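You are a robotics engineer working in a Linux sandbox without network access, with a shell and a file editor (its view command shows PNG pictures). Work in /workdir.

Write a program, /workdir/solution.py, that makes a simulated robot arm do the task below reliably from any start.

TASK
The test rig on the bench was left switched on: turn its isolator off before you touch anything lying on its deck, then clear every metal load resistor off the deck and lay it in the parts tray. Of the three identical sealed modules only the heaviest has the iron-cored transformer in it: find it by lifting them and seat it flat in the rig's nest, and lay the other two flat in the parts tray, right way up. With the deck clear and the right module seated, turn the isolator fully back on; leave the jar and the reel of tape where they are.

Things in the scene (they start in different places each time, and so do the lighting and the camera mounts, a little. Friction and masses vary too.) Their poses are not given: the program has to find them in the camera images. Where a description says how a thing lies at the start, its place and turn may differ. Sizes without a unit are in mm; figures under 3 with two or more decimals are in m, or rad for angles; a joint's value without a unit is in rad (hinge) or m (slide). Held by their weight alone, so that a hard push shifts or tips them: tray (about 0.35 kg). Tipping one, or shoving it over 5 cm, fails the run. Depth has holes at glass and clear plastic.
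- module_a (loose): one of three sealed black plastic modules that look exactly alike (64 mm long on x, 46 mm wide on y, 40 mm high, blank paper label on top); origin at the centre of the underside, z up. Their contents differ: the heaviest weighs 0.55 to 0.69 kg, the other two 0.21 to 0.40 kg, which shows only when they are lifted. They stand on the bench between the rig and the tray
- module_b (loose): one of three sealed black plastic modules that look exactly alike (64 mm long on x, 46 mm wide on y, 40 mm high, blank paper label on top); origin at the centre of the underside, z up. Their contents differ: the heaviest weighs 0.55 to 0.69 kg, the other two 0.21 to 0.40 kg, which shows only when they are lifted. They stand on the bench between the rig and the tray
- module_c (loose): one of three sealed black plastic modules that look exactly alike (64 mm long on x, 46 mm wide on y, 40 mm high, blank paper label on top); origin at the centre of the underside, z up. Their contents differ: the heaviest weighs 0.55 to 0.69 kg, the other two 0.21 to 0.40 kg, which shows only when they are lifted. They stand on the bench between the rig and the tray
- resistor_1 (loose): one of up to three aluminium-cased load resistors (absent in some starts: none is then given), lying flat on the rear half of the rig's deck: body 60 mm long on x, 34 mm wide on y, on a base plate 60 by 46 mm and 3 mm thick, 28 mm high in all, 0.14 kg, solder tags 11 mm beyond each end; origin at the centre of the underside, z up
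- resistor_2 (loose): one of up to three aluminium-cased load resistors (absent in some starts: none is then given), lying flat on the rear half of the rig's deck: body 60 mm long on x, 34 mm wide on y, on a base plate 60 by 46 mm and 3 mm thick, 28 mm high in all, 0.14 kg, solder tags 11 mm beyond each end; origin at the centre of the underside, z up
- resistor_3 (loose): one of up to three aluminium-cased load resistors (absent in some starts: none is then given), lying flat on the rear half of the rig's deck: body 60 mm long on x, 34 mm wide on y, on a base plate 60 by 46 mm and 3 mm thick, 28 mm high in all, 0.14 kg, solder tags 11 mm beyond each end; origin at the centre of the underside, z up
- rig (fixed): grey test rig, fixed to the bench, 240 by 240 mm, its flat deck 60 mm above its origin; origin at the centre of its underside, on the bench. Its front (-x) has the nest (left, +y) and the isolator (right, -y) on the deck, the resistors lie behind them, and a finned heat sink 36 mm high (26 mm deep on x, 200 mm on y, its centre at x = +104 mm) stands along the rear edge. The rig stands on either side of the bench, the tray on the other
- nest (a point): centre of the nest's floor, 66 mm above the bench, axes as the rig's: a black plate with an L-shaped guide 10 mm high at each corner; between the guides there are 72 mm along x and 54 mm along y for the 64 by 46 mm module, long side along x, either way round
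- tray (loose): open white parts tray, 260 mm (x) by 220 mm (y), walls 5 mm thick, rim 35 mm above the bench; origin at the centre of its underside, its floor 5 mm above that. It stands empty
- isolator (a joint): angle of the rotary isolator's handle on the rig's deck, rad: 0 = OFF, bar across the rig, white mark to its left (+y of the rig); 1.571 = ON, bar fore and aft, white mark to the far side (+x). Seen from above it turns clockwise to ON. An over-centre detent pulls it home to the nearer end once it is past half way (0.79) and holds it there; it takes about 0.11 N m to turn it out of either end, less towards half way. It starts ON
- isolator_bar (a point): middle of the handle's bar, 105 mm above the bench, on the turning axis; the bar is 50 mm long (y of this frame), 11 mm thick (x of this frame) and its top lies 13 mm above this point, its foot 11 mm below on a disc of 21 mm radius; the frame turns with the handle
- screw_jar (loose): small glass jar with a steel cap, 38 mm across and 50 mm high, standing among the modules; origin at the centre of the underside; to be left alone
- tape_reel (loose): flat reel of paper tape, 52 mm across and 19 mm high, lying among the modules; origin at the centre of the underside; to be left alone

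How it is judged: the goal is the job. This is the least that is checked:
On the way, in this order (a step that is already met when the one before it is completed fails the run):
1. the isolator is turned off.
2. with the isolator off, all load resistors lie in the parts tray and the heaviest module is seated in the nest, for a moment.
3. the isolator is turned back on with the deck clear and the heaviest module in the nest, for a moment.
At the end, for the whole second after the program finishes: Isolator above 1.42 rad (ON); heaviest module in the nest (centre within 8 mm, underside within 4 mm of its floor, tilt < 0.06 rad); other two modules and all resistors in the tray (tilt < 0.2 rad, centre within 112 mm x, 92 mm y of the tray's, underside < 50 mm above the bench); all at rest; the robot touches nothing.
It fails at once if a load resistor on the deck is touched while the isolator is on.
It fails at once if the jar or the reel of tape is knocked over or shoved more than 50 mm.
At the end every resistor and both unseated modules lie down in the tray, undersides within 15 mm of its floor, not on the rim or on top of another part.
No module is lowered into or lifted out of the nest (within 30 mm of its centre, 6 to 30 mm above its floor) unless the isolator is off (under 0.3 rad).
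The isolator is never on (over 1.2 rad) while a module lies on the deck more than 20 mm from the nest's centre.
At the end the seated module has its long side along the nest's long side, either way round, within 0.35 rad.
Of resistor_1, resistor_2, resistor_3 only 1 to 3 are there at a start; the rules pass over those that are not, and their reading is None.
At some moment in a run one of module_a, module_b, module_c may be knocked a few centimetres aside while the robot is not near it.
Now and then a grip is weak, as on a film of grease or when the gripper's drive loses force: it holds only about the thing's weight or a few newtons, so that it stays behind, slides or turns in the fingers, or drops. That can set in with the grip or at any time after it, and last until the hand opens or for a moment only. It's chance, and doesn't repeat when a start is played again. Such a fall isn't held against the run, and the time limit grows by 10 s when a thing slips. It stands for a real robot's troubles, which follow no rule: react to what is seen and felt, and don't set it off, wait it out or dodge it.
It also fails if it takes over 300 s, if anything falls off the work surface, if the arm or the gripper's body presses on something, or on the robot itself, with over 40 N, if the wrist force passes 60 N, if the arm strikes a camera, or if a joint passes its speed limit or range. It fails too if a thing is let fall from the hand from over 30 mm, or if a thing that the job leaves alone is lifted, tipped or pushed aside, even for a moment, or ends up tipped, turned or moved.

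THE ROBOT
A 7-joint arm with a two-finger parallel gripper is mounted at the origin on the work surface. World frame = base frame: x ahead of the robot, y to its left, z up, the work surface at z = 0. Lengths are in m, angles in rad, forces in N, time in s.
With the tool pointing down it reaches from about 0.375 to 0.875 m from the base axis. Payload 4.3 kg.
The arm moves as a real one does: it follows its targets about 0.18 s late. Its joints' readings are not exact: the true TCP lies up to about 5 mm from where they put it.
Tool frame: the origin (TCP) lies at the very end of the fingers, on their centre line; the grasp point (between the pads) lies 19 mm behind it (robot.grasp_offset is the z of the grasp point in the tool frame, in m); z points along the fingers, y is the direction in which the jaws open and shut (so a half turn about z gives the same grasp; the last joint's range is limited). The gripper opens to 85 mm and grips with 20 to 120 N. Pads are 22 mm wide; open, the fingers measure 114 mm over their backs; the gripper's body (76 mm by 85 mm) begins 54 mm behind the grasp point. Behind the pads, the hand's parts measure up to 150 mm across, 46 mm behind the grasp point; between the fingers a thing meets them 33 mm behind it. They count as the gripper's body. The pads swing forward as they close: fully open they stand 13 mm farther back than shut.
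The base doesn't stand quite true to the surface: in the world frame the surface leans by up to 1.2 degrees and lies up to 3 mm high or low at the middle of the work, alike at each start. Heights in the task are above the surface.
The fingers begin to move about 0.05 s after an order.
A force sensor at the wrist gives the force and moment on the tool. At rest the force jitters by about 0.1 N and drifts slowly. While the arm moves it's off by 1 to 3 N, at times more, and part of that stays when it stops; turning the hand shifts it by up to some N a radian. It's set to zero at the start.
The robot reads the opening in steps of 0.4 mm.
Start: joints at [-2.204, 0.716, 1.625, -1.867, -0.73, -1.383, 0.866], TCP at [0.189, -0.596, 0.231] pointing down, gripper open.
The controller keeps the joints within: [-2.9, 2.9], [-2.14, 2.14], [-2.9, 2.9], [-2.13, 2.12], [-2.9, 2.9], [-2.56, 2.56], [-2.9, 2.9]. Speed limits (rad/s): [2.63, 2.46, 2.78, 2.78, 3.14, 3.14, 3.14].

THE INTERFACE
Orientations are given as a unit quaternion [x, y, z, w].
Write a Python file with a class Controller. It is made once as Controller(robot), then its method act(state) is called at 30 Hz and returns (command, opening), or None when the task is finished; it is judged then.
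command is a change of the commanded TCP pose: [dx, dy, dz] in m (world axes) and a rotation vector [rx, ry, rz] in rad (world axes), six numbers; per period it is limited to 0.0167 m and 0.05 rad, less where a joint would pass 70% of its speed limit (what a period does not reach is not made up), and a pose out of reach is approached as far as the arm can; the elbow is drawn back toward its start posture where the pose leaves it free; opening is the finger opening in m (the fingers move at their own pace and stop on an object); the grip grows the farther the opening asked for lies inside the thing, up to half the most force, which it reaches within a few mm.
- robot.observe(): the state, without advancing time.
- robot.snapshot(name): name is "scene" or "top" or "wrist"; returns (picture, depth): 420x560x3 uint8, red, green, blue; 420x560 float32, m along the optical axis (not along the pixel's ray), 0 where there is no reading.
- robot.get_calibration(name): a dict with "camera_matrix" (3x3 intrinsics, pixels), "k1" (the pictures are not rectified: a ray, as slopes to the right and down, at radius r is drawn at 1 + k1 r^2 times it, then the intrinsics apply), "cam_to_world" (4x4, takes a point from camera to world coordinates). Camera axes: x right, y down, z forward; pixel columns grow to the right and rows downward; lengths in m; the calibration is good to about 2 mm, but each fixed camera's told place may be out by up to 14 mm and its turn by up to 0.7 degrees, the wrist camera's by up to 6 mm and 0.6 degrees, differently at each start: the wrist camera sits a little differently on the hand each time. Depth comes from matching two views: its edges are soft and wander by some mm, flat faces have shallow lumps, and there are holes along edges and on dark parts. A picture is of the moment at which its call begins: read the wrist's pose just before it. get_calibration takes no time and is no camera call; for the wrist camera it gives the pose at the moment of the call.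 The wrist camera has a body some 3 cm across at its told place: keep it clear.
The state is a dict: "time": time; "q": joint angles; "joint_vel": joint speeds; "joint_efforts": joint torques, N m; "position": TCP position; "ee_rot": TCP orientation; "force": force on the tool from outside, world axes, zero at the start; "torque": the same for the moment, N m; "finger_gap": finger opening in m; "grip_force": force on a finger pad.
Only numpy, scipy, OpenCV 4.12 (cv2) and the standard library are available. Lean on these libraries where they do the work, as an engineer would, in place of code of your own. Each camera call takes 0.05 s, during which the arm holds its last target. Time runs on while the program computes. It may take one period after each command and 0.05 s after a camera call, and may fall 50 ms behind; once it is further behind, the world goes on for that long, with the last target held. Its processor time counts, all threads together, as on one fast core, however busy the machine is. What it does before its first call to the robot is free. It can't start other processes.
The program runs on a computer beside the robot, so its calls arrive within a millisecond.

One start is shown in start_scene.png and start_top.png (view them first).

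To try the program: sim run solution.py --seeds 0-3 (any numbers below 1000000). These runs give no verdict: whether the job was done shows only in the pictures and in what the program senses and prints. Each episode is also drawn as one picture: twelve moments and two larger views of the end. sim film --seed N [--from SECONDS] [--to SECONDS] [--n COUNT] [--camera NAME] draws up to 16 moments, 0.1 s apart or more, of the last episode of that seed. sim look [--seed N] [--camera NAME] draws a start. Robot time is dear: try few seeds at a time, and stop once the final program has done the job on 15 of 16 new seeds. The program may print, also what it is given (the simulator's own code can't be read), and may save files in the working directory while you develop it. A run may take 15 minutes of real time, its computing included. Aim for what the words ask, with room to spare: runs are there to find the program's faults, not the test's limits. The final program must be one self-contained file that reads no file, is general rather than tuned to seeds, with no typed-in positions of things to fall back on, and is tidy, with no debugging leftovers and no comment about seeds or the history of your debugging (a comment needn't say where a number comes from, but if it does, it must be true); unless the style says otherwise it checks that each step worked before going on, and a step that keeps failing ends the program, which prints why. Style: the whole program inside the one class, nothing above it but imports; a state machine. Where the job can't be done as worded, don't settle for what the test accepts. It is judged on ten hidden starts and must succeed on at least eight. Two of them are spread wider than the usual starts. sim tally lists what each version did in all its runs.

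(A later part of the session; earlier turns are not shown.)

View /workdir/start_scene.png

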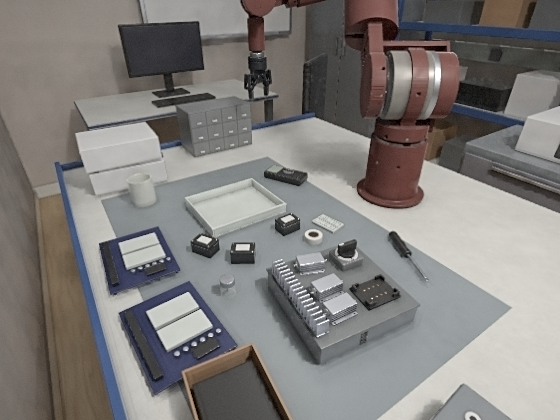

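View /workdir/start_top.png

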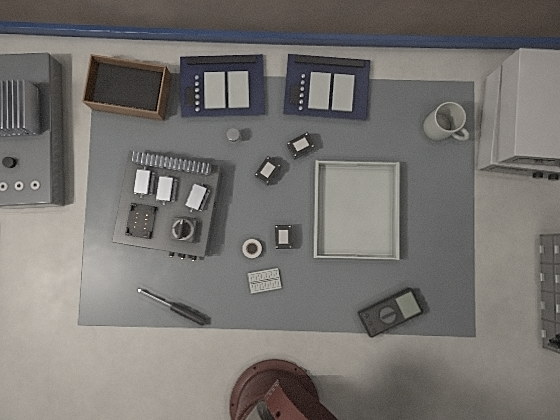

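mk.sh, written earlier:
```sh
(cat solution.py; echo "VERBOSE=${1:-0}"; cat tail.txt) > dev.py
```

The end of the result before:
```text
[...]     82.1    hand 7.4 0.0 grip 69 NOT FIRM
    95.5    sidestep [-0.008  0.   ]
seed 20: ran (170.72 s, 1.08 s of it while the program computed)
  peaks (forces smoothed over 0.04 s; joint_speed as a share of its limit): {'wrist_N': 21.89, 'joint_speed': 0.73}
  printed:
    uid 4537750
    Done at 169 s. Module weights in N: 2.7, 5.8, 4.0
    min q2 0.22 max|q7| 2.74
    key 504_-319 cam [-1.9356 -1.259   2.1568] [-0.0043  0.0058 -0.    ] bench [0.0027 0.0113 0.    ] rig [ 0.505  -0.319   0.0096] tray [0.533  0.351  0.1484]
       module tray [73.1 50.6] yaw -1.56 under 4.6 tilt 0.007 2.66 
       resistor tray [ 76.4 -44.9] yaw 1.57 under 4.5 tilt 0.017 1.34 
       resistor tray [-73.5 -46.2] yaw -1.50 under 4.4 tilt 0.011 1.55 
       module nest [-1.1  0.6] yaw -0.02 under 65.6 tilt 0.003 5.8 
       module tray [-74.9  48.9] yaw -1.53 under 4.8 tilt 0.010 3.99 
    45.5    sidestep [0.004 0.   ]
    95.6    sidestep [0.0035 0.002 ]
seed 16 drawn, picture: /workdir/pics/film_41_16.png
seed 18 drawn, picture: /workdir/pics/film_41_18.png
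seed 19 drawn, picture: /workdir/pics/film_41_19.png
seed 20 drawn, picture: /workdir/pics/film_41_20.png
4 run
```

```bash
cd /workdir; python3 - <<'E'
import re
s=open('solution.py').read()
for n in set(re.findall(r'\b[A-Z][A-Z_]{1,}\b',s))|set(re.findall(r'def (\w+)',s)):
    if len(re.findall(r'\b%s\b'%n,s))<2:print('once',n)
for i,l in enumerate(s.split('\n'),1):
    if len(l)>120:print(i,len(l))
E
sed -n '/def tray_slot/,/def find_nest/p' solution.py
```

```text
once RETR_EXTERNAL
once TM_CCORR
once __init__
once act
once CHAIN_APPROX_NONE
    def tray_slot(self):
        """A free place in the tray: modules in the row far from the rig, resistors in the near one."""
        part, grip = self.held, self.grip
        obstacles = self.obstacle_points(self.obstacle_map(), self.tray, 0.22, self.TRAY_FLOOR + 0.006)
        rig_side = np.sign(self.to_inner(self.tray, self.rig[:2])[1])
        row = 0.048 * (rig_side if part.kind == "resistor" else -rig_side)
        slots = np.array([(x, y, np.pi / 2) for y in (row, 0.88 * row, -row) for x in (-0.074, 0.074, 0.0)])
        grid = np.array(list(product(np.linspace(-0.09, 0.09, 13), np.linspace(-0.07, 0.07, 11), (np.pi / 2, 0))))
        best_room, best = 0.001, None
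        for x, y, turn in np.vstack([slots, grid]):
            pose = np.array([*self.to_outer(self.tray, [x, y]), self.tray[2] + turn])
            hand = self.hand_over(pose)
            room = min(self.part_room(obstacles, part.kind, pose),
                       self.hand_room(obstacles, hand, self.TRAY_FLOOR + grip.tips, grip.width + 0.010))
            if room > 0.005:
                return pose
            if room > best_room:
                best_room, best = room, pose
        if best is None:
            raise self.Failure(f"no room in the tray for a {part.kind}")
        return best

    def part_room(self, obstacles, kind, pose):
        """The least sideways gap between obstacles and a part at a flat pose."""
        return self.outside(pose, self.FOOTPRINTS[kind], obstacles).min(initial=0.05)

    def hand_room(self, obstacles, pose, tips, opening):
        """The least sideways gap between obstacles and a hand lowered until its tips are this high."""
        obstacles = obstacles[obstacles[:, 2] > tips - 0.002]
        rise = obstacles[:, 2] - tips
        x, y = abs(self.to_inner(pose, obstacles[:, :2])).T
        gaps = np.maximum(x - np.interp(rise, self.HAND_RISE, self.HAND_HALF_WIDTH),
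                          y - opening / 2 - np.interp(rise, self.HAND_RISE, self.HAND_THICKNESS))
        return gaps.min(initial=0.05)

    def detour(self, spot):
        """A curve from the hand to the spot that goes round other things rather than over them."""
        start, support = self.target[:2], self.support(self.cells)
        raised = self.obstacle_map() > support + 0.012
        hazard = np.zeros(self.MAP_SHAPE)
        for things, cost in ((raised, 3.0), (raised & (support == 0), 12.0)):
            gap = cv2.distanceTransform((~things).astype(np.uint8), cv2.DIST_L2, 3) * self.CELL
            hazard += cost * np.clip(1 - gap / 0.065, 0, 1)

        share = np.linspace(0, 1, 60)[:, None]
        line = start + share * (spot - start)
        across = np.array([[0, -1], [1, 0]]) @ (spot - start)
        curves = np.array([line + 3 * share * (1 - share) * ((1 - share) * early + share * late) * across
                           for early, late in product(np.linspace(-0.5, 0.5, 13), repeat=2)])
        radii = np.linalg.norm(curves, axis=-1)
        costs = 1 + hazard[self.cell_of(curves)[0]] + 1000 * abs(radii - np.clip(radii, *self.REACH))
        lengths = np.linalg.norm(np.gradient(curves, axis=1), axis=-1)
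        return curves[np.argmin(np.sum(costs * lengths, axis=1))]

    def obstacle_map(self, without=None):
        """The height map less one part, with the known thin shapes that depth misses drawn in."""
        heights = np.where(np.isnan(self.heights), self.overview, self.heights)
        if without:
            self.erase(heights, without)
        rim = self.inside(self.tray, self.TRAY_SIZE) & ~self.inside(self.tray, self.TRAY_INSIDE)
        shapes = [(rim, self.TRAY_RIM), (self.inside(self.rig, (self.RIG_SIDE, self.RIG_SIDE)), self.DECK),
                  (self.inside(self.sink_pose(self.rig), self.SINK_SIZE), self.SINK_TOP)]
        for part in self.parts:
            if part not in (without, self.held) and not part.lost:
                shapes.append((self.inside(part.pose, self.SIZES[part.kind][:2]), part.top))
                shapes.append((self.inside(part.pose, (self.FOOTPRINTS[part.kind][0], 0.010)), part.top - 0.012))
        for cells, top in shapes:
            heights[cells] = np.maximum(heights[cells], top)
        return heights

    def erase(self, heights, part):
        own = self.inside(part.pose, np.add(self.FOOTPRINTS[part.kind], 0.010))
        heights[own] = self.support(self.cells[own])

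    def obstacles_round(self, part):
        return self.obstacle_points(self.obstacle_map(part), part.pose, 0.11, self.underside(part) + 0.0055)

    def obstacle_points(self, heights, centre, radius, above):
        chosen = self.inside([*centre[:2], 0], (2 * radius, 2 * radius)) & (heights > above)
        return np.c_[self.cells[chosen], heights[chosen]]

    def support(self, points):
        """Height of the surface that a thing would lie on at these places."""
        return (self.DECK * (self.outside(self.rig, (self.RIG_SIDE, self.RIG_SIDE), points) < 0)
                + self.TRAY_FLOOR * (self.outside(self.tray, self.TRAY_SIZE, points) < 0))

    def front_quarter(self, side):
        """The middle of the deck's front left (1: the nest) or front right (-1: the isolator) quarter."""
        return self.to_outer(self.rig, np.array([-1, side]) * self.RIG_SIDE / 4)

    def sink_pose(self, rig):
        return [*self.to_outer(rig, [self.SINK_X, 0]), rig[2]]

    def bench_spots(self):
        """Two places to look at that cover the bench between the rig and the tray."""
        middle = (self.rig[:2] + self.tray[:2]) / 2
        return [middle + [ahead, 0] for ahead in (0.0, 0.14)]

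    # ------------------------------------------------------------------ looking

    def view_rig(self):
        """Looks at the whole deck."""
        yield from self.look_at(self.rig, 0.28, self.rig[2])

    def view_tray(self):
        """Looks at the whole tray; returns whether it was made out."""
        yield from self.look_at(self.tray, 0.30, self.tray[2])
        return self.refit_tray()

    def refit_tray(self):
        """Fits the loose tray to the map again; returns whether that worked."""
        angles = self.tray[2] + np.radians(np.arange(-5, 5.1, 0.5))
        tray = self.match_tray(np.nan_to_num(self.heights), angles, self.tray)
        self.tray = self.tray if tray is None else tray
        return tray is not None

    def look_at(self, spot, height, yaw, descent=0.0):
        """Looks from above with the hand a little short of the spot; returns the parts seen."""
        yaw = np.clip(yaw, *self.yaw_limits(spot))
        place = self.within_reach(self.to_outer([*spot[:2], yaw], [-self.STAND_BACK, 0]))
        ceiling = self.NEAR_CEILING + max(np.linalg.norm(place) - self.NEAR_RADIUS, 0)
        yield from self.travel([*place, min(height, ceiling), yaw])
        if descent:
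            yield from self.free_elbow(spot, descent)
        return self.record(self.develop(self.shoot()))

    def shoot(self):
        state = self.robot.observe()
        matrix = self.robot.get_calibration("wrist")["cam_to_world"]
        return state["position"], Rotation.from_quat(state["ee_rot"]), matrix, *self.robot.snapshot("wrist")

    def points_in_hand(self, shot):
        """A wrist shot's points in the hand's frame, where they are valid, and the camera's place."""
        position, hand, matrix, _, depth = shot
        known = (depth > 0).astype(np.float32)
        share = cv2.blur(known, (5, 5))
        depth = np.where(known, depth, cv2.blur(depth, (5, 5)) / np.maximum(share, 0.01))
        camera = self.camera_turn * hand.inv() * Rotation.from_matrix(matrix[:3, :3])
        eye = hand.inv().apply(matrix[:3, 3] - position) + self.camera_shift
        return (self.rays["wrist"] * depth[..., None]) @ camera.as_matrix().T + eye, share > 0.3, eye

    def develop(self, shot):
        """Turns a wrist shot into points over the bench, leaving out the hand and what it holds."""
        position, hand, _, picture, _ = shot
        points, valid, eye = self.points_in_hand(shot)
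        hidden = valid & (points[..., 2] < (0.025 if self.held else 0.012))
        hidden[[0, -1]] = hidden[:, [0, -1]] = True
        hidden = cv2.dilate(hidden.astype(np.uint8), np.ones((13, 13), np.uint8)) > 0
        valid &= ~hidden

        turn = (self.bench_turn.inv() * hand).as_matrix()
        origin = self.bench_turn.inv().apply(position - self.bench_origin)
        points, eye = points @ turn.T + origin, turn @ eye + origin
        sample = points[valid][::11]
        sample[:, 2] -= self.support(sample)
        plane = self.fit_bench(sample)
        points[..., 2] -= self.plane_z(plane, points)
        eye[2] -= self.plane_z(plane, eye)
        grey = cv2.GaussianBlur(cv2.cvtColor(picture, cv2.COLOR_RGB2GRAY), (3, 3), 0)
        return self.View(picture, grey, points, valid, hidden, eye, plane)

    def record(self, view):
        """Enters a view in the height map and the list of parts; returns the parts seen."""
        self.level = self.plane_z(view.plane, self.target)
        step = cv2.morphologyEx(view.points[..., 2], cv2.MORPH_GRADIENT, np.ones((3, 3), np.uint8))
        fresh = self.rasterise(view.points[view.valid & (step < 0.008)])
        self.heights = np.where(np.isnan(fresh), self.heights, fresh)
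        for part in self.parts:
            middle = fresh[self.inside(part.pose, (0.02, 0.02))]
            part.lost |= np.sum(middle < part.top - 0.015) > middle.size / 2
        sightings = self.find_labels(view)
        sightings += [face for face in self.find_faces(view)
                      if all(self.distance(face.pose, other.pose) > 0.025 for other in sightings)]
        return [part for kind in self.SIZES
                for part in self.track(kind, [sighting for sighting in sightings if sighting.kind == kind])]

    def track(self, kind, sightings):
        """Pairs sightings with known parts: those that have stayed put, then those gone missing."""
        known = [part for part in self.of_kind(kind) if part is not self.held]
        costs = np.array([[self.distance(sighting.pose, part.pose) for part in known] for sighting in sightings])
        costs = costs.reshape(len(sightings), len(known))
        costs[(costs > 0.025) & np.array([not part.lost for part in known], bool)] = 10
        pairs = {row: known[column] for row, column in zip(*linear_sum_assignment(costs)) if costs[row, column] < 10}
        seen = []
        for row, sighting in enumerate(sightings):
            part = pairs.get(row)
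            if part is not None:
                part.pose, part.top, part.tilt, part.lost = sighting.pose, sighting.top, sighting.tilt, False
                seen.append(part)
            elif len(self.of_kind(kind)) < 3 and (kind == "module" or self.support(sighting.pose) == self.DECK):
                self.parts.append(sighting)
                seen.append(sighting)
        return seen

    def find_labels(self, view):
        """Upright modules, by the white label on their black tops; this tells apart ones that touch."""
        raised = view.valid & (view.points[..., 2] > 0.03)
        light = cv2.dilate(np.where(raised, view.grey, 0), np.ones((61, 61), np.uint8))
        modules = []
        for box, label in self.blobs(raised & (view.grey > 0.65 * light), view, 250, 60):
            points = view.points[box]
            pose = self.rectangle(points[label])[0]
            lid = view.valid[box] & (self.outside(pose, self.SIZES["module"][:2], points) < -0.005)
            lid &= abs(points[..., 2] - self.plane_z(self.fit_plane(points[label]), points)) < 0.005
            if not (lid & ~label).any() or not (lid & label).any():
                continue
            grey = view.grey[box]
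            label = lid & (grey > (np.median(grey[label]) + np.median(grey[lid & ~label])) / 2)
            module = self.part_from_face("module", view, box, label, self.fit_plane(points[lid]), self.LABEL, 0.86)
            if module and self.labelled(module, view, box):
                modules.append(module)
        return modules

    def find_faces(self, view):
        """Upright resistors and modules, by the size of their flat tops."""
        heights = cv2.medianBlur(view.points[..., 2].astype(np.float32), 5)
        step = cv2.morphologyEx(heights, cv2.MORPH_GRADIENT, np.ones((5, 5), np.uint8))
        flat = ndimage.binary_opening(view.valid & (heights > 0.02) & (step < 0.0035), np.ones((5, 5)))
        parts = []
        for box, core in self.blobs(flat, view, 400, 25):
            points = view.points[box]
            plane = self.fit_plane(points[core])
            face = ndimage.binary_dilation(core, iterations=5) & view.valid[box]
            face &= abs(points[..., 2] - self.plane_z(plane, points)) < 0.003
            for kind, size in self.SIZES.items():
                part = self.part_from_face(kind, view, box, face, plane, size[:2], 0.75)
                if part and (kind == "resistor" or self.labelled(part, view, box)):
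                    parts.append(part)
        return parts

    def labelled(self, module, view, box):
        """Whether the middle of a module's top is much lighter than its margin."""
        points, grey = view.points[box], view.grey[box]
        top = view.valid[box] & (abs(points[..., 2] - module.top) < 0.015)
        beyond = self.outside(module.pose, self.LABEL, points)
        label, margin = grey[top & (beyond < -0.003)], grey[top & (beyond > 0.003) & (beyond < 0.009)]
        return min(label.size, margin.size) > 30 and np.percentile(margin, 25) < 0.65 * np.median(label)

    def part_from_face(self, kind, view, box, face, plane, size, least_fill):
        """A part from an oblong of this size centred on its top, or None if the pixels are no such thing."""
        if face.sum() < 200:
            return None
        points = view.points[box]
        contours = cv2.findContours(face.astype(np.uint8), cv2.RETR_EXTERNAL, cv2.CHAIN_APPROX_NONE)[0]
        columns, rows = max(contours, key=len)[:, 0].T
        outline = self.project(view, points[rows, columns], plane)
        moments = cv2.moments((outline[:, :2] * 1000).astype(np.float32))
        found, tilt = self.rectangle(outline)[1], np.arctan(np.hypot(*plane[:2]))
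        shrunk = np.array(size) * np.cos(tilt)
        if tilt > 0.6 or np.any(found > 1.13 * np.array(size)) or np.any(found < shrunk - 0.005) \
                or moments["m00"] / 1e6 < least_fill * found.prod():
            return None
        centre = np.array([moments["m10"], moments["m01"]]) / (1000 * moments["m00"])
        yaw = np.arctan2(2 * moments["mu11"], moments["mu20"] - moments["mu02"]) / 2
        top = self.plane_z(plane, centre)

        # A loose part stands its own height above what is round it; fixtures and clutter don't.
        length, width, height = self.SIZES[kind]
        beyond = self.outside([*centre, yaw], (length, width), points)
        around = points[view.valid[box] & (beyond > 0.004) & (beyond < 0.025), 2]
        if len(around) < 50 or top - np.percentile(around, 30) < height - 0.006 \
                or np.mean(abs(around - top) < 0.008) > 0.4:
            return None
        middle = centre + plane[:2] * height / 2 * (tilt > 0.08)
        return self.Part(kind, np.array([*middle, yaw]), top, tilt)

    def find_nest(self, view):
```

```bash
cd /workdir; md5sum solution.py; sim run solution.py --seeds 100-107
```

```text
800d7cbb6fc11e689d4536c9f512faf7  solution.py
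seed 100: ran (198.96 s, 1.09 s of it while the program computed)
  peaks (forces smoothed over 0.04 s; joint_speed as a share of its limit): {'wrist_N': 19.59, 'joint_speed': 0.72}
  printed:
    Done at 198 s. Module weights in N: 3.8, 2.5, 6.5
seed 101: ran (192.4 s, 0.95 s of it while the program computed)
  peaks (forces smoothed over 0.04 s; joint_speed as a share of its limit): {'wrist_N': 23.77, 'joint_speed': 0.71}
  printed:
    Done at 191 s. Module weights in N: 2.5, 3.9, 5.7
seed 102: ran (145.92 s, 0.75 s of it while the program computed)
  peaks (forces smoothed over 0.04 s; joint_speed as a share of its limit): {'wrist_N': 21.6, 'joint_speed': 0.7}
  printed:
    Done at 145 s. Module weights in N: 2.5, 6.3, 3.9
seed 103: ran (156.63 s, 0.87 s of it while the program computed)
  peaks (forces smoothed over 0.04 s; joint_speed as a share of its limit): {'wrist_N': 18.4, 'joint_speed': 0.69}
  printed:
    Done at 155 s. Module weights in N: 6.4, 3.7, 2.9
seed 104: ran (166.81 s, 1.31 s of it while the program computed)
  peaks (forces smoothed over 0.04 s; joint_speed as a share of its limit): {'wrist_N': 23.05, 'joint_speed': 0.72}
  printed:
    Done at 165 s. Module weights in N: 3.5, 6.4, 2.6
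seed 105: ran (165.61 s, 0.94 s of it while the program computed)
  peaks (forces smoothed over 0.04 s; joint_speed as a share of its limit): {'wrist_N': 18.21, 'joint_speed': 0.72}
  printed:
    Done at 164 s. Module weights in N: 6.0, 3.8, 2.4
seed 106: ran (187.78 s, 0.98 s of it while the program computed)
  peaks (forces smoothed over 0.04 s; joint_speed as a share of its limit): {'wrist_N': 24.97, 'joint_speed': 0.6}
  printed:
    Done at 186 s. Module weights in N: 6.6, 2.3, 3.9
seed 107: ran (177.97 s, 0.92 s of it while the program computed)
  peaks (forces smoothed over 0.04 s; joint_speed as a share of its limit): {'wrist_N': 18.63, 'joint_speed': 0.73}
  printed:
    Done at 177 s. Module weights in N: 3.9, 6.0, 2.3
seed 100 drawn, picture: /workdir/pics/film_49_100.png
seed 101 drawn, picture: /workdir/pics/film_49_101.png
seed 102 drawn, picture: /workdir/pics/film_49_102.png
seed 103 drawn, picture: /workdir/pics/film_49_103.png
seed 104 drawn, picture: /workdir/pics/film_49_104.png
seed 105 drawn, picture: /workdir/pics/film_49_105.png
seed 106 drawn, picture: /workdir/pics/film_49_106.png
seed 107 drawn, picture: /workdir/pics/film_49_107.png
8 run
```

```bash
cd /workdir; sim run solution.py --seeds 108-115; sim tally | tail -4; python3 - <<'E'
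import cv2,glob,numpy as np
for name,rng in (('a',range(100,108)),('b',range(108,116))):
    o=[]
    for s in rng:
        I=cv2.imread(glob.glob('pics/film_*_%d.png'%s)[0]);t=np.hstack([cv2.resize(I[675:,:600],(400,300)),cv2.resize(I[745:1045,680:1140],(530,300*1))]);cv2.putText(t,str(s),(5,40),0,.8,(0,255,255),2);o.append(t)
    cv2.imwrite(name+'.png',np.vstack([np.hstack(o[i:i+2]) for i in range(0,8,2)]))
E
```

View /workdir/a.png

View /workdir/b.png

```text
seed 108: ran (174.3 s, 1.2 s of it while the program computed)
  peaks (forces smoothed over 0.04 s; joint_speed as a share of its limit): {'wrist_N': 19.67, 'joint_speed': 0.73}
  printed:
    Done at 173 s. Module weights in N: 4.0, 5.7, 2.5
seed 109: ran (161.66 s, 0.76 s of it while the program computed)
  peaks (forces smoothed over 0.04 s; joint_speed as a share of its limit): {'wrist_N': 21.39, 'joint_speed': 0.73}
  printed:
    Done at 160 s. Module weights in N: 6.1, 4.0, 2.5
seed 110: ran (192.43 s, 1.28 s of it while the program computed)
  peaks (forces smoothed over 0.04 s; joint_speed as a share of its limit): {'wrist_N': 25.37, 'joint_speed': 0.73}
  printed:
    Done at 191 s. Module weights in N: 6.4, 4.1, 2.4
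seed 111: ran (164.29 s, 1.06 s of it while the program computed)
  peaks (forces smoothed over 0.04 s; joint_speed as a share of its limit): {'wrist_N': 20.28, 'joint_speed': 0.73}
  printed:
    A module does not hang firm and free in the fingers: taking it anew.
    Done at 163 s. Module weights in N: 2.6, 6.3, 3.3
seed 112: ran (155.62 s, 1.01 s of it while the program computed)
  peaks (forces smoothed over 0.04 s; joint_speed as a share of its limit): {'wrist_N': 23.53, 'joint_speed': 0.71}
  printed:
    Done at 154 s. Module weights in N: 3.6, 6.6, 2.3
seed 113: ran (196.54 s, 1.21 s of it while the program computed)
  peaks (forces smoothed over 0.04 s; joint_speed as a share of its limit): {'wrist_N': 20.96, 'joint_speed': 0.71}
  printed:
    Done at 195 s. Module weights in N: 5.9, 2.5, 3.4
seed 114: ran (181.34 s, 1.18 s of it while the program computed)
  peaks (forces smoothed over 0.04 s; joint_speed as a share of its limit): {'wrist_N': 26.77, 'joint_speed': 0.6}
  printed:
    A module does not hang firm and free in the fingers: taking it anew.
    Done at 180 s. Module weights in N: 6.2, 2.2, 3.6
seed 115: ran (215.74 s, 1.43 s of it while the program computed)
  peaks (forces smoothed over 0.04 s; joint_speed as a share of its limit): {'wrist_N': 23.3, 'joint_speed': 0.72}
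  printed:
    Done at 214 s. Module weights in N: 2.4, 4.0, 6.4
seed 108 drawn, picture: /workdir/pics/film_57_108.png
seed 109 drawn, picture: /workdir/pics/film_57_109.png
seed 110 drawn, picture: /workdir/pics/film_57_110.png
seed 111 drawn, picture: /workdir/pics/film_57_111.png
seed 112 drawn, picture: /workdir/pics/film_57_112.png
seed 113 drawn, picture: /workdir/pics/film_57_113.png
seed 114 drawn, picture: /workdir/pics/film_57_114.png
seed 115 drawn, picture: /workdir/pics/film_57_115.png
8 run
version 14, dev.py: 4 runs, on seeds 12-15; peak wrist force 54 N, highest fall 0 mm, largest shift of a thing to be left alone 0 mm
version 15, dev.py: 4 runs, on seeds 9,14,16-17; peak wrist force 22 N, highest fall 0 mm, largest shift of a thing to be left alone 0 mm
version 16, dev.py: 4 runs, on seeds 16,18-20; peak wrist force 22 N, highest fall 0 mm, largest shift of a thing to be left alone 0 mm
version 17, solution.py as it stands: 16 runs, on seeds 100-115; peak wrist force 27 N, highest fall 1 mm, largest shift of a thing to be left alone 0 mm
```

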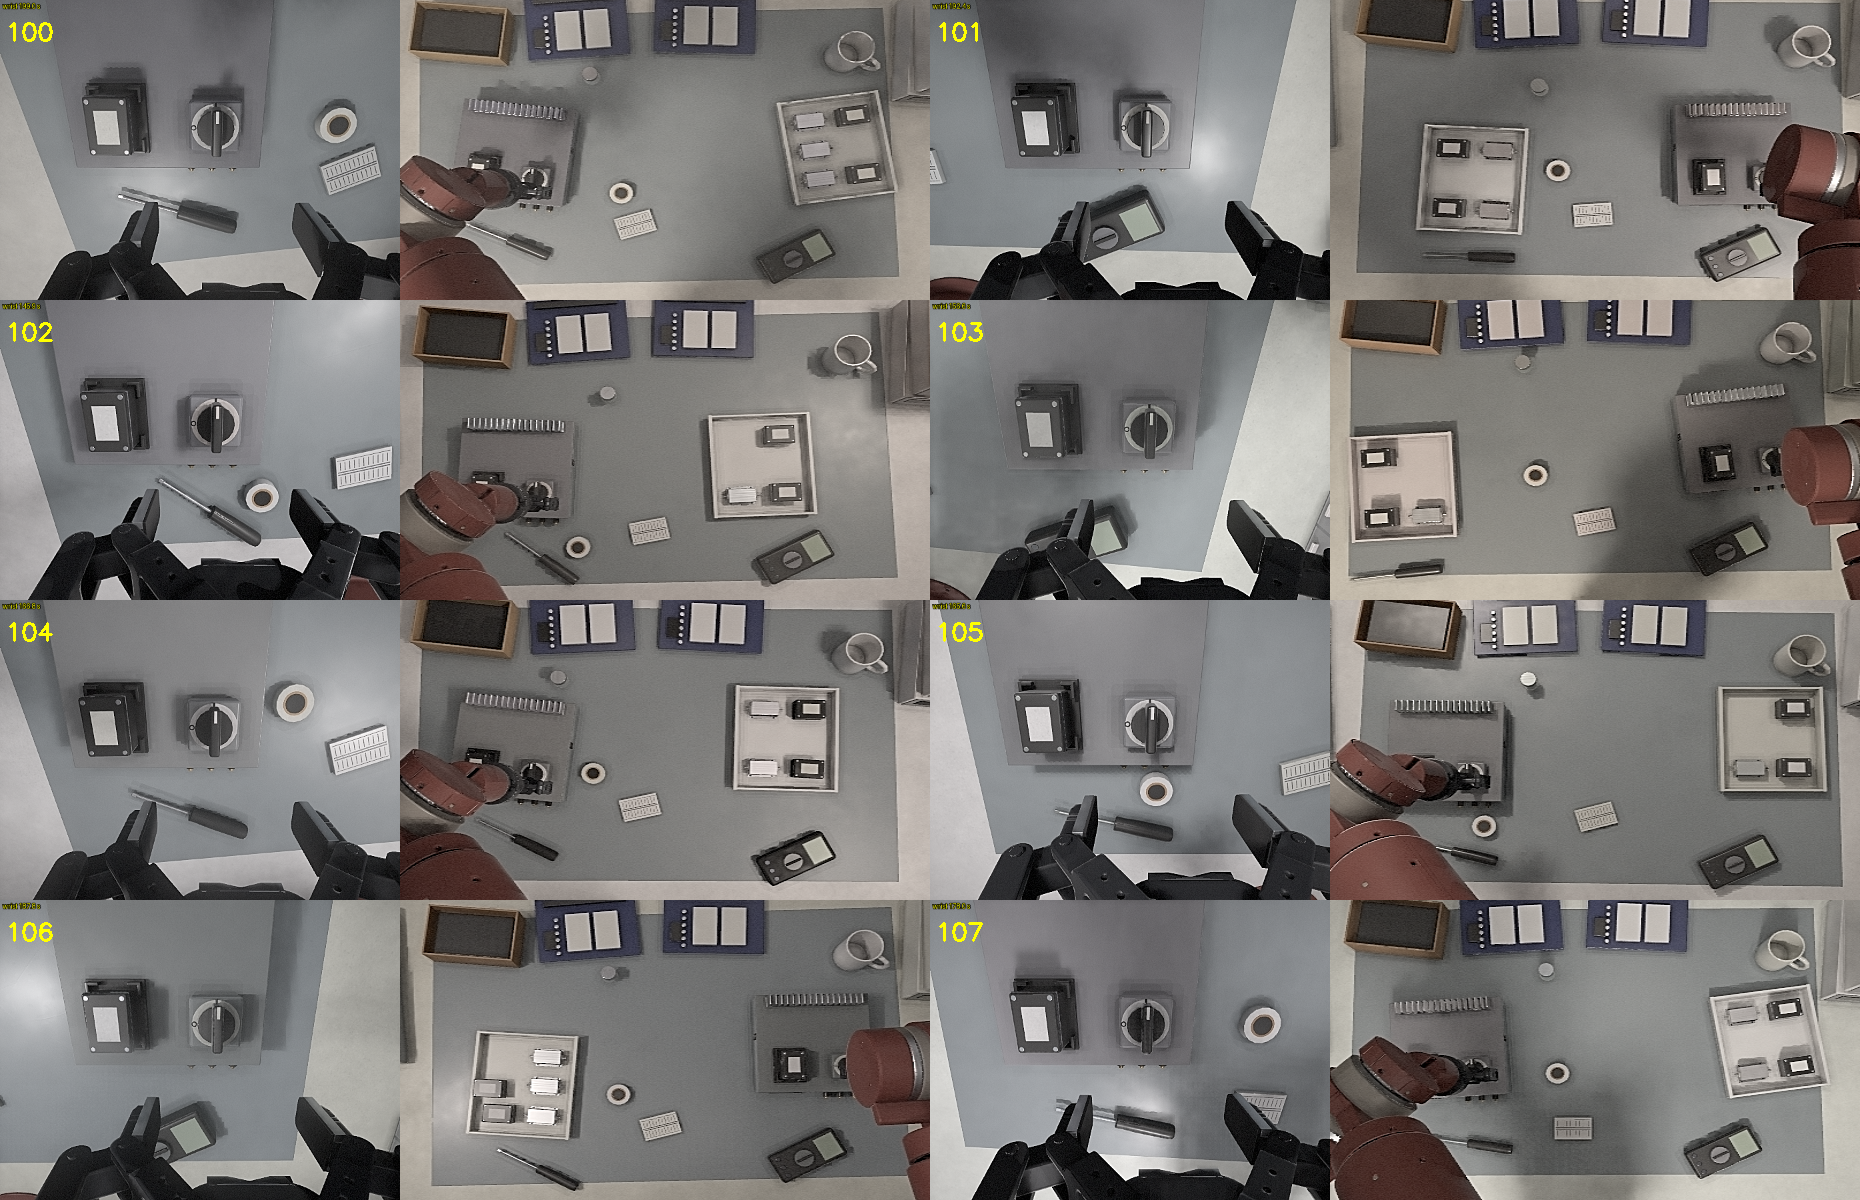

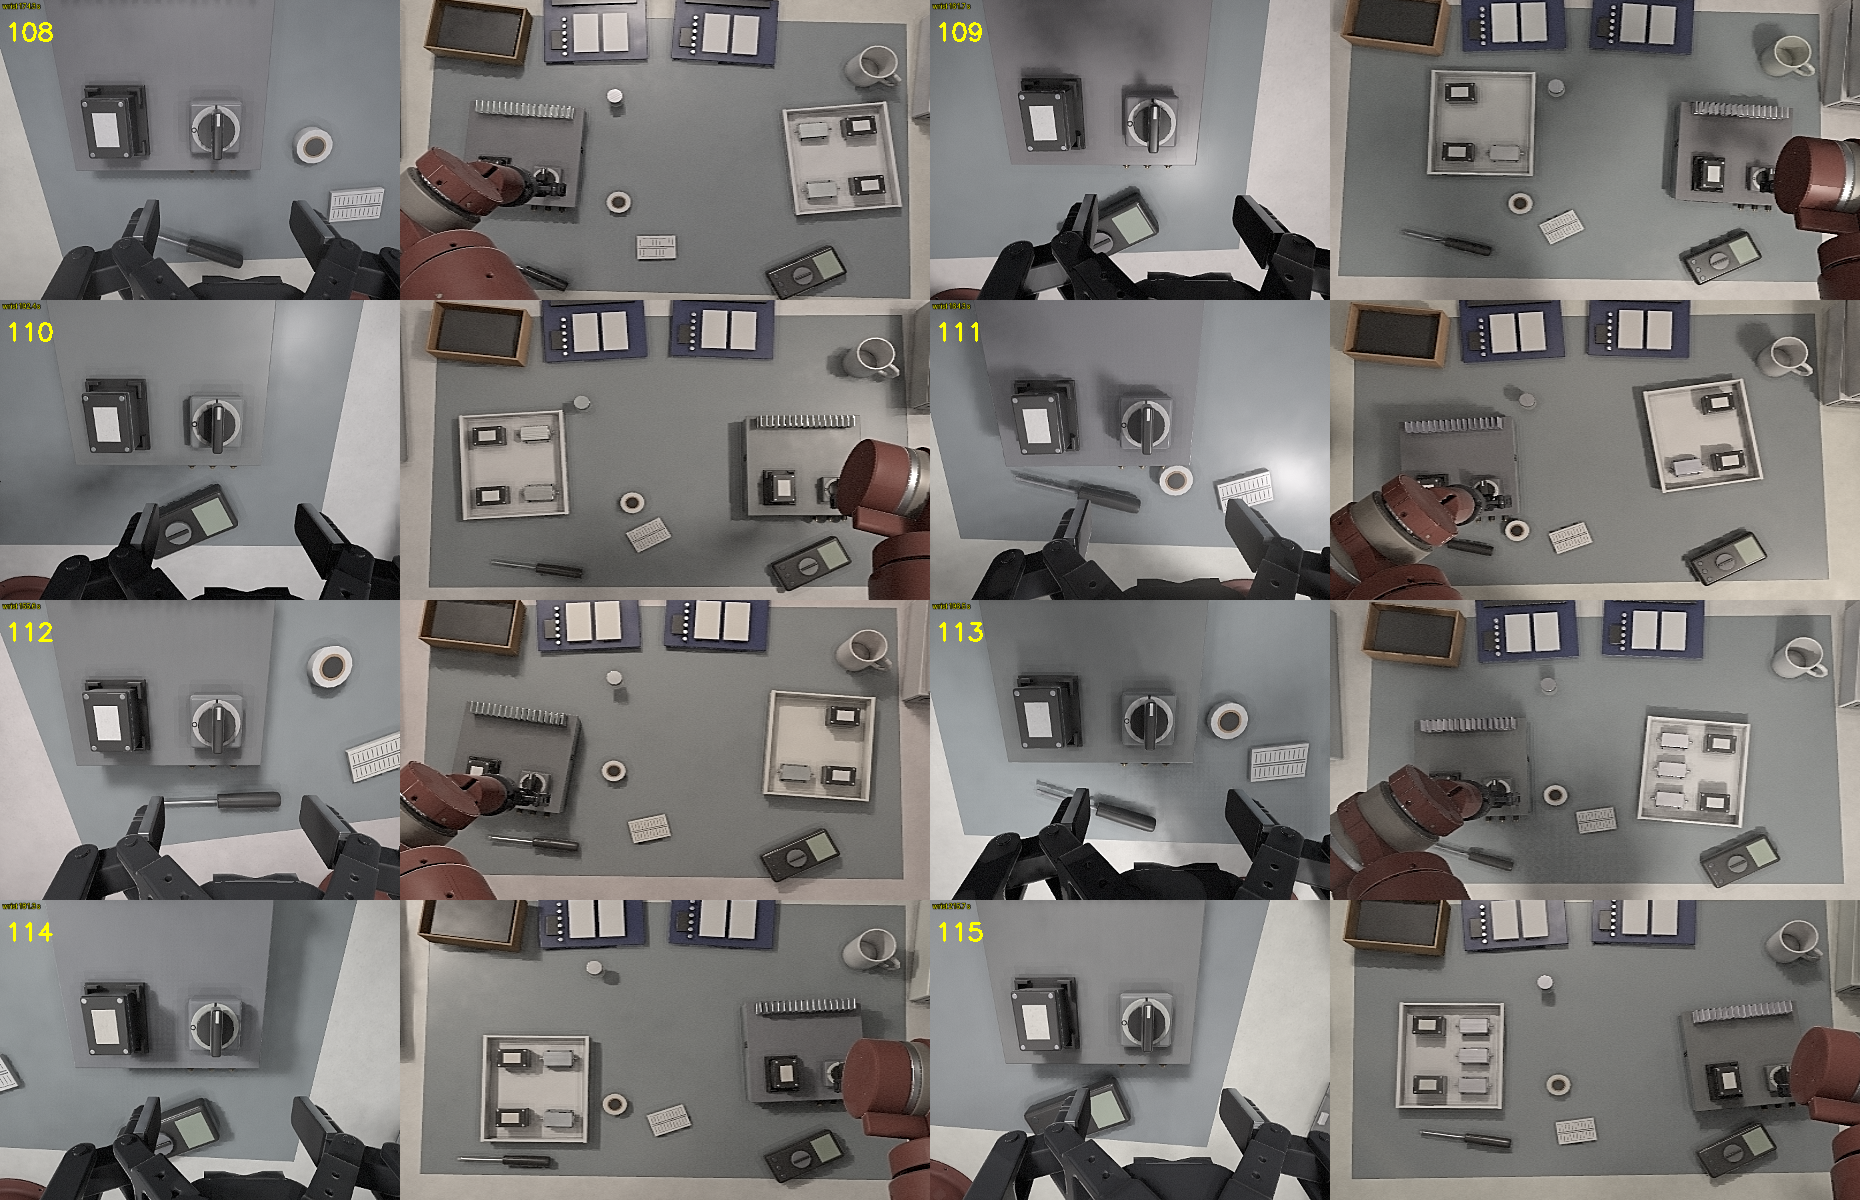

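```bash
cd /workdir; sim tally; rm -rf data __pycache__ a.png b.png rp.txt *.txt mk.sh; ls *.py | grep -v solution.py | xargs rm; ls; md5sum solution.py
```

```text
versions 1-5: 11 runs
version 6, exp.py: 1 runs, on seeds 3; peak wrist force 4 N, highest fall 0 mm, largest shift of a thing to be left alone 0 mm
version 7, dev.py: 1 runs, on seeds 3; peak wrist force 66 N, highest fall 0 mm, largest shift of a thing to be left alone 0 mm
version 8, exp.py: 1 runs, on seeds 3; peak wrist force 29 N, highest fall 0 mm, largest shift of a thing to be left alone 0 mm
version 9, dev.py: 1 runs, on seeds 3; peak wrist force 26 N, highest fall 0 mm, largest shift of a thing to be left alone 0 mm
version 10, dev.py: 3 runs, on seeds 0-2; peak wrist force 38 N, highest fall 0 mm, largest shift of a thing to be left alone 0 mm
version 11, dev.py: 3 runs, on seeds 2,5-6; peak wrist force 44 N, highest fall 1 mm, largest shift of a thing to be left alone 0 mm
version 12, dev.py: 4 runs, on seeds 4-7; peak wrist force 22 N, highest fall 0 mm, largest shift of a thing to be left alone 0 mm
version 13, inj.py: 4 runs, on seeds 8-11; peak wrist force 25 N, highest fall 57 mm, largest shift of a thing to be left alone 6 mm
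version 14, dev.py: 4 runs, on seeds 12-15; peak wrist force 54 N, highest fall 0 mm, largest shift of a thing to be left alone 0 mm
version 15, dev.py: 4 runs, on seeds 9,14,16-17; peak wrist force 22 N, highest fall 0 mm, largest shift of a thing to be left alone 0 mm
version 16, dev.py: 4 runs, on seeds 16,18-20; peak wrist force 22 N, highest fall 0 mm, largest shift of a thing to be left alone 0 mm
version 17, solution.py as it stands: 16 runs, on seeds 100-115; peak wrist force 27 N, highest fall 1 mm, largest shift of a thing to be left alone 0 mm
pics
solution.py
start_scene.png
start_top.png
800d7cbb6fc11e689d4536c9f512faf7  solution.py
```

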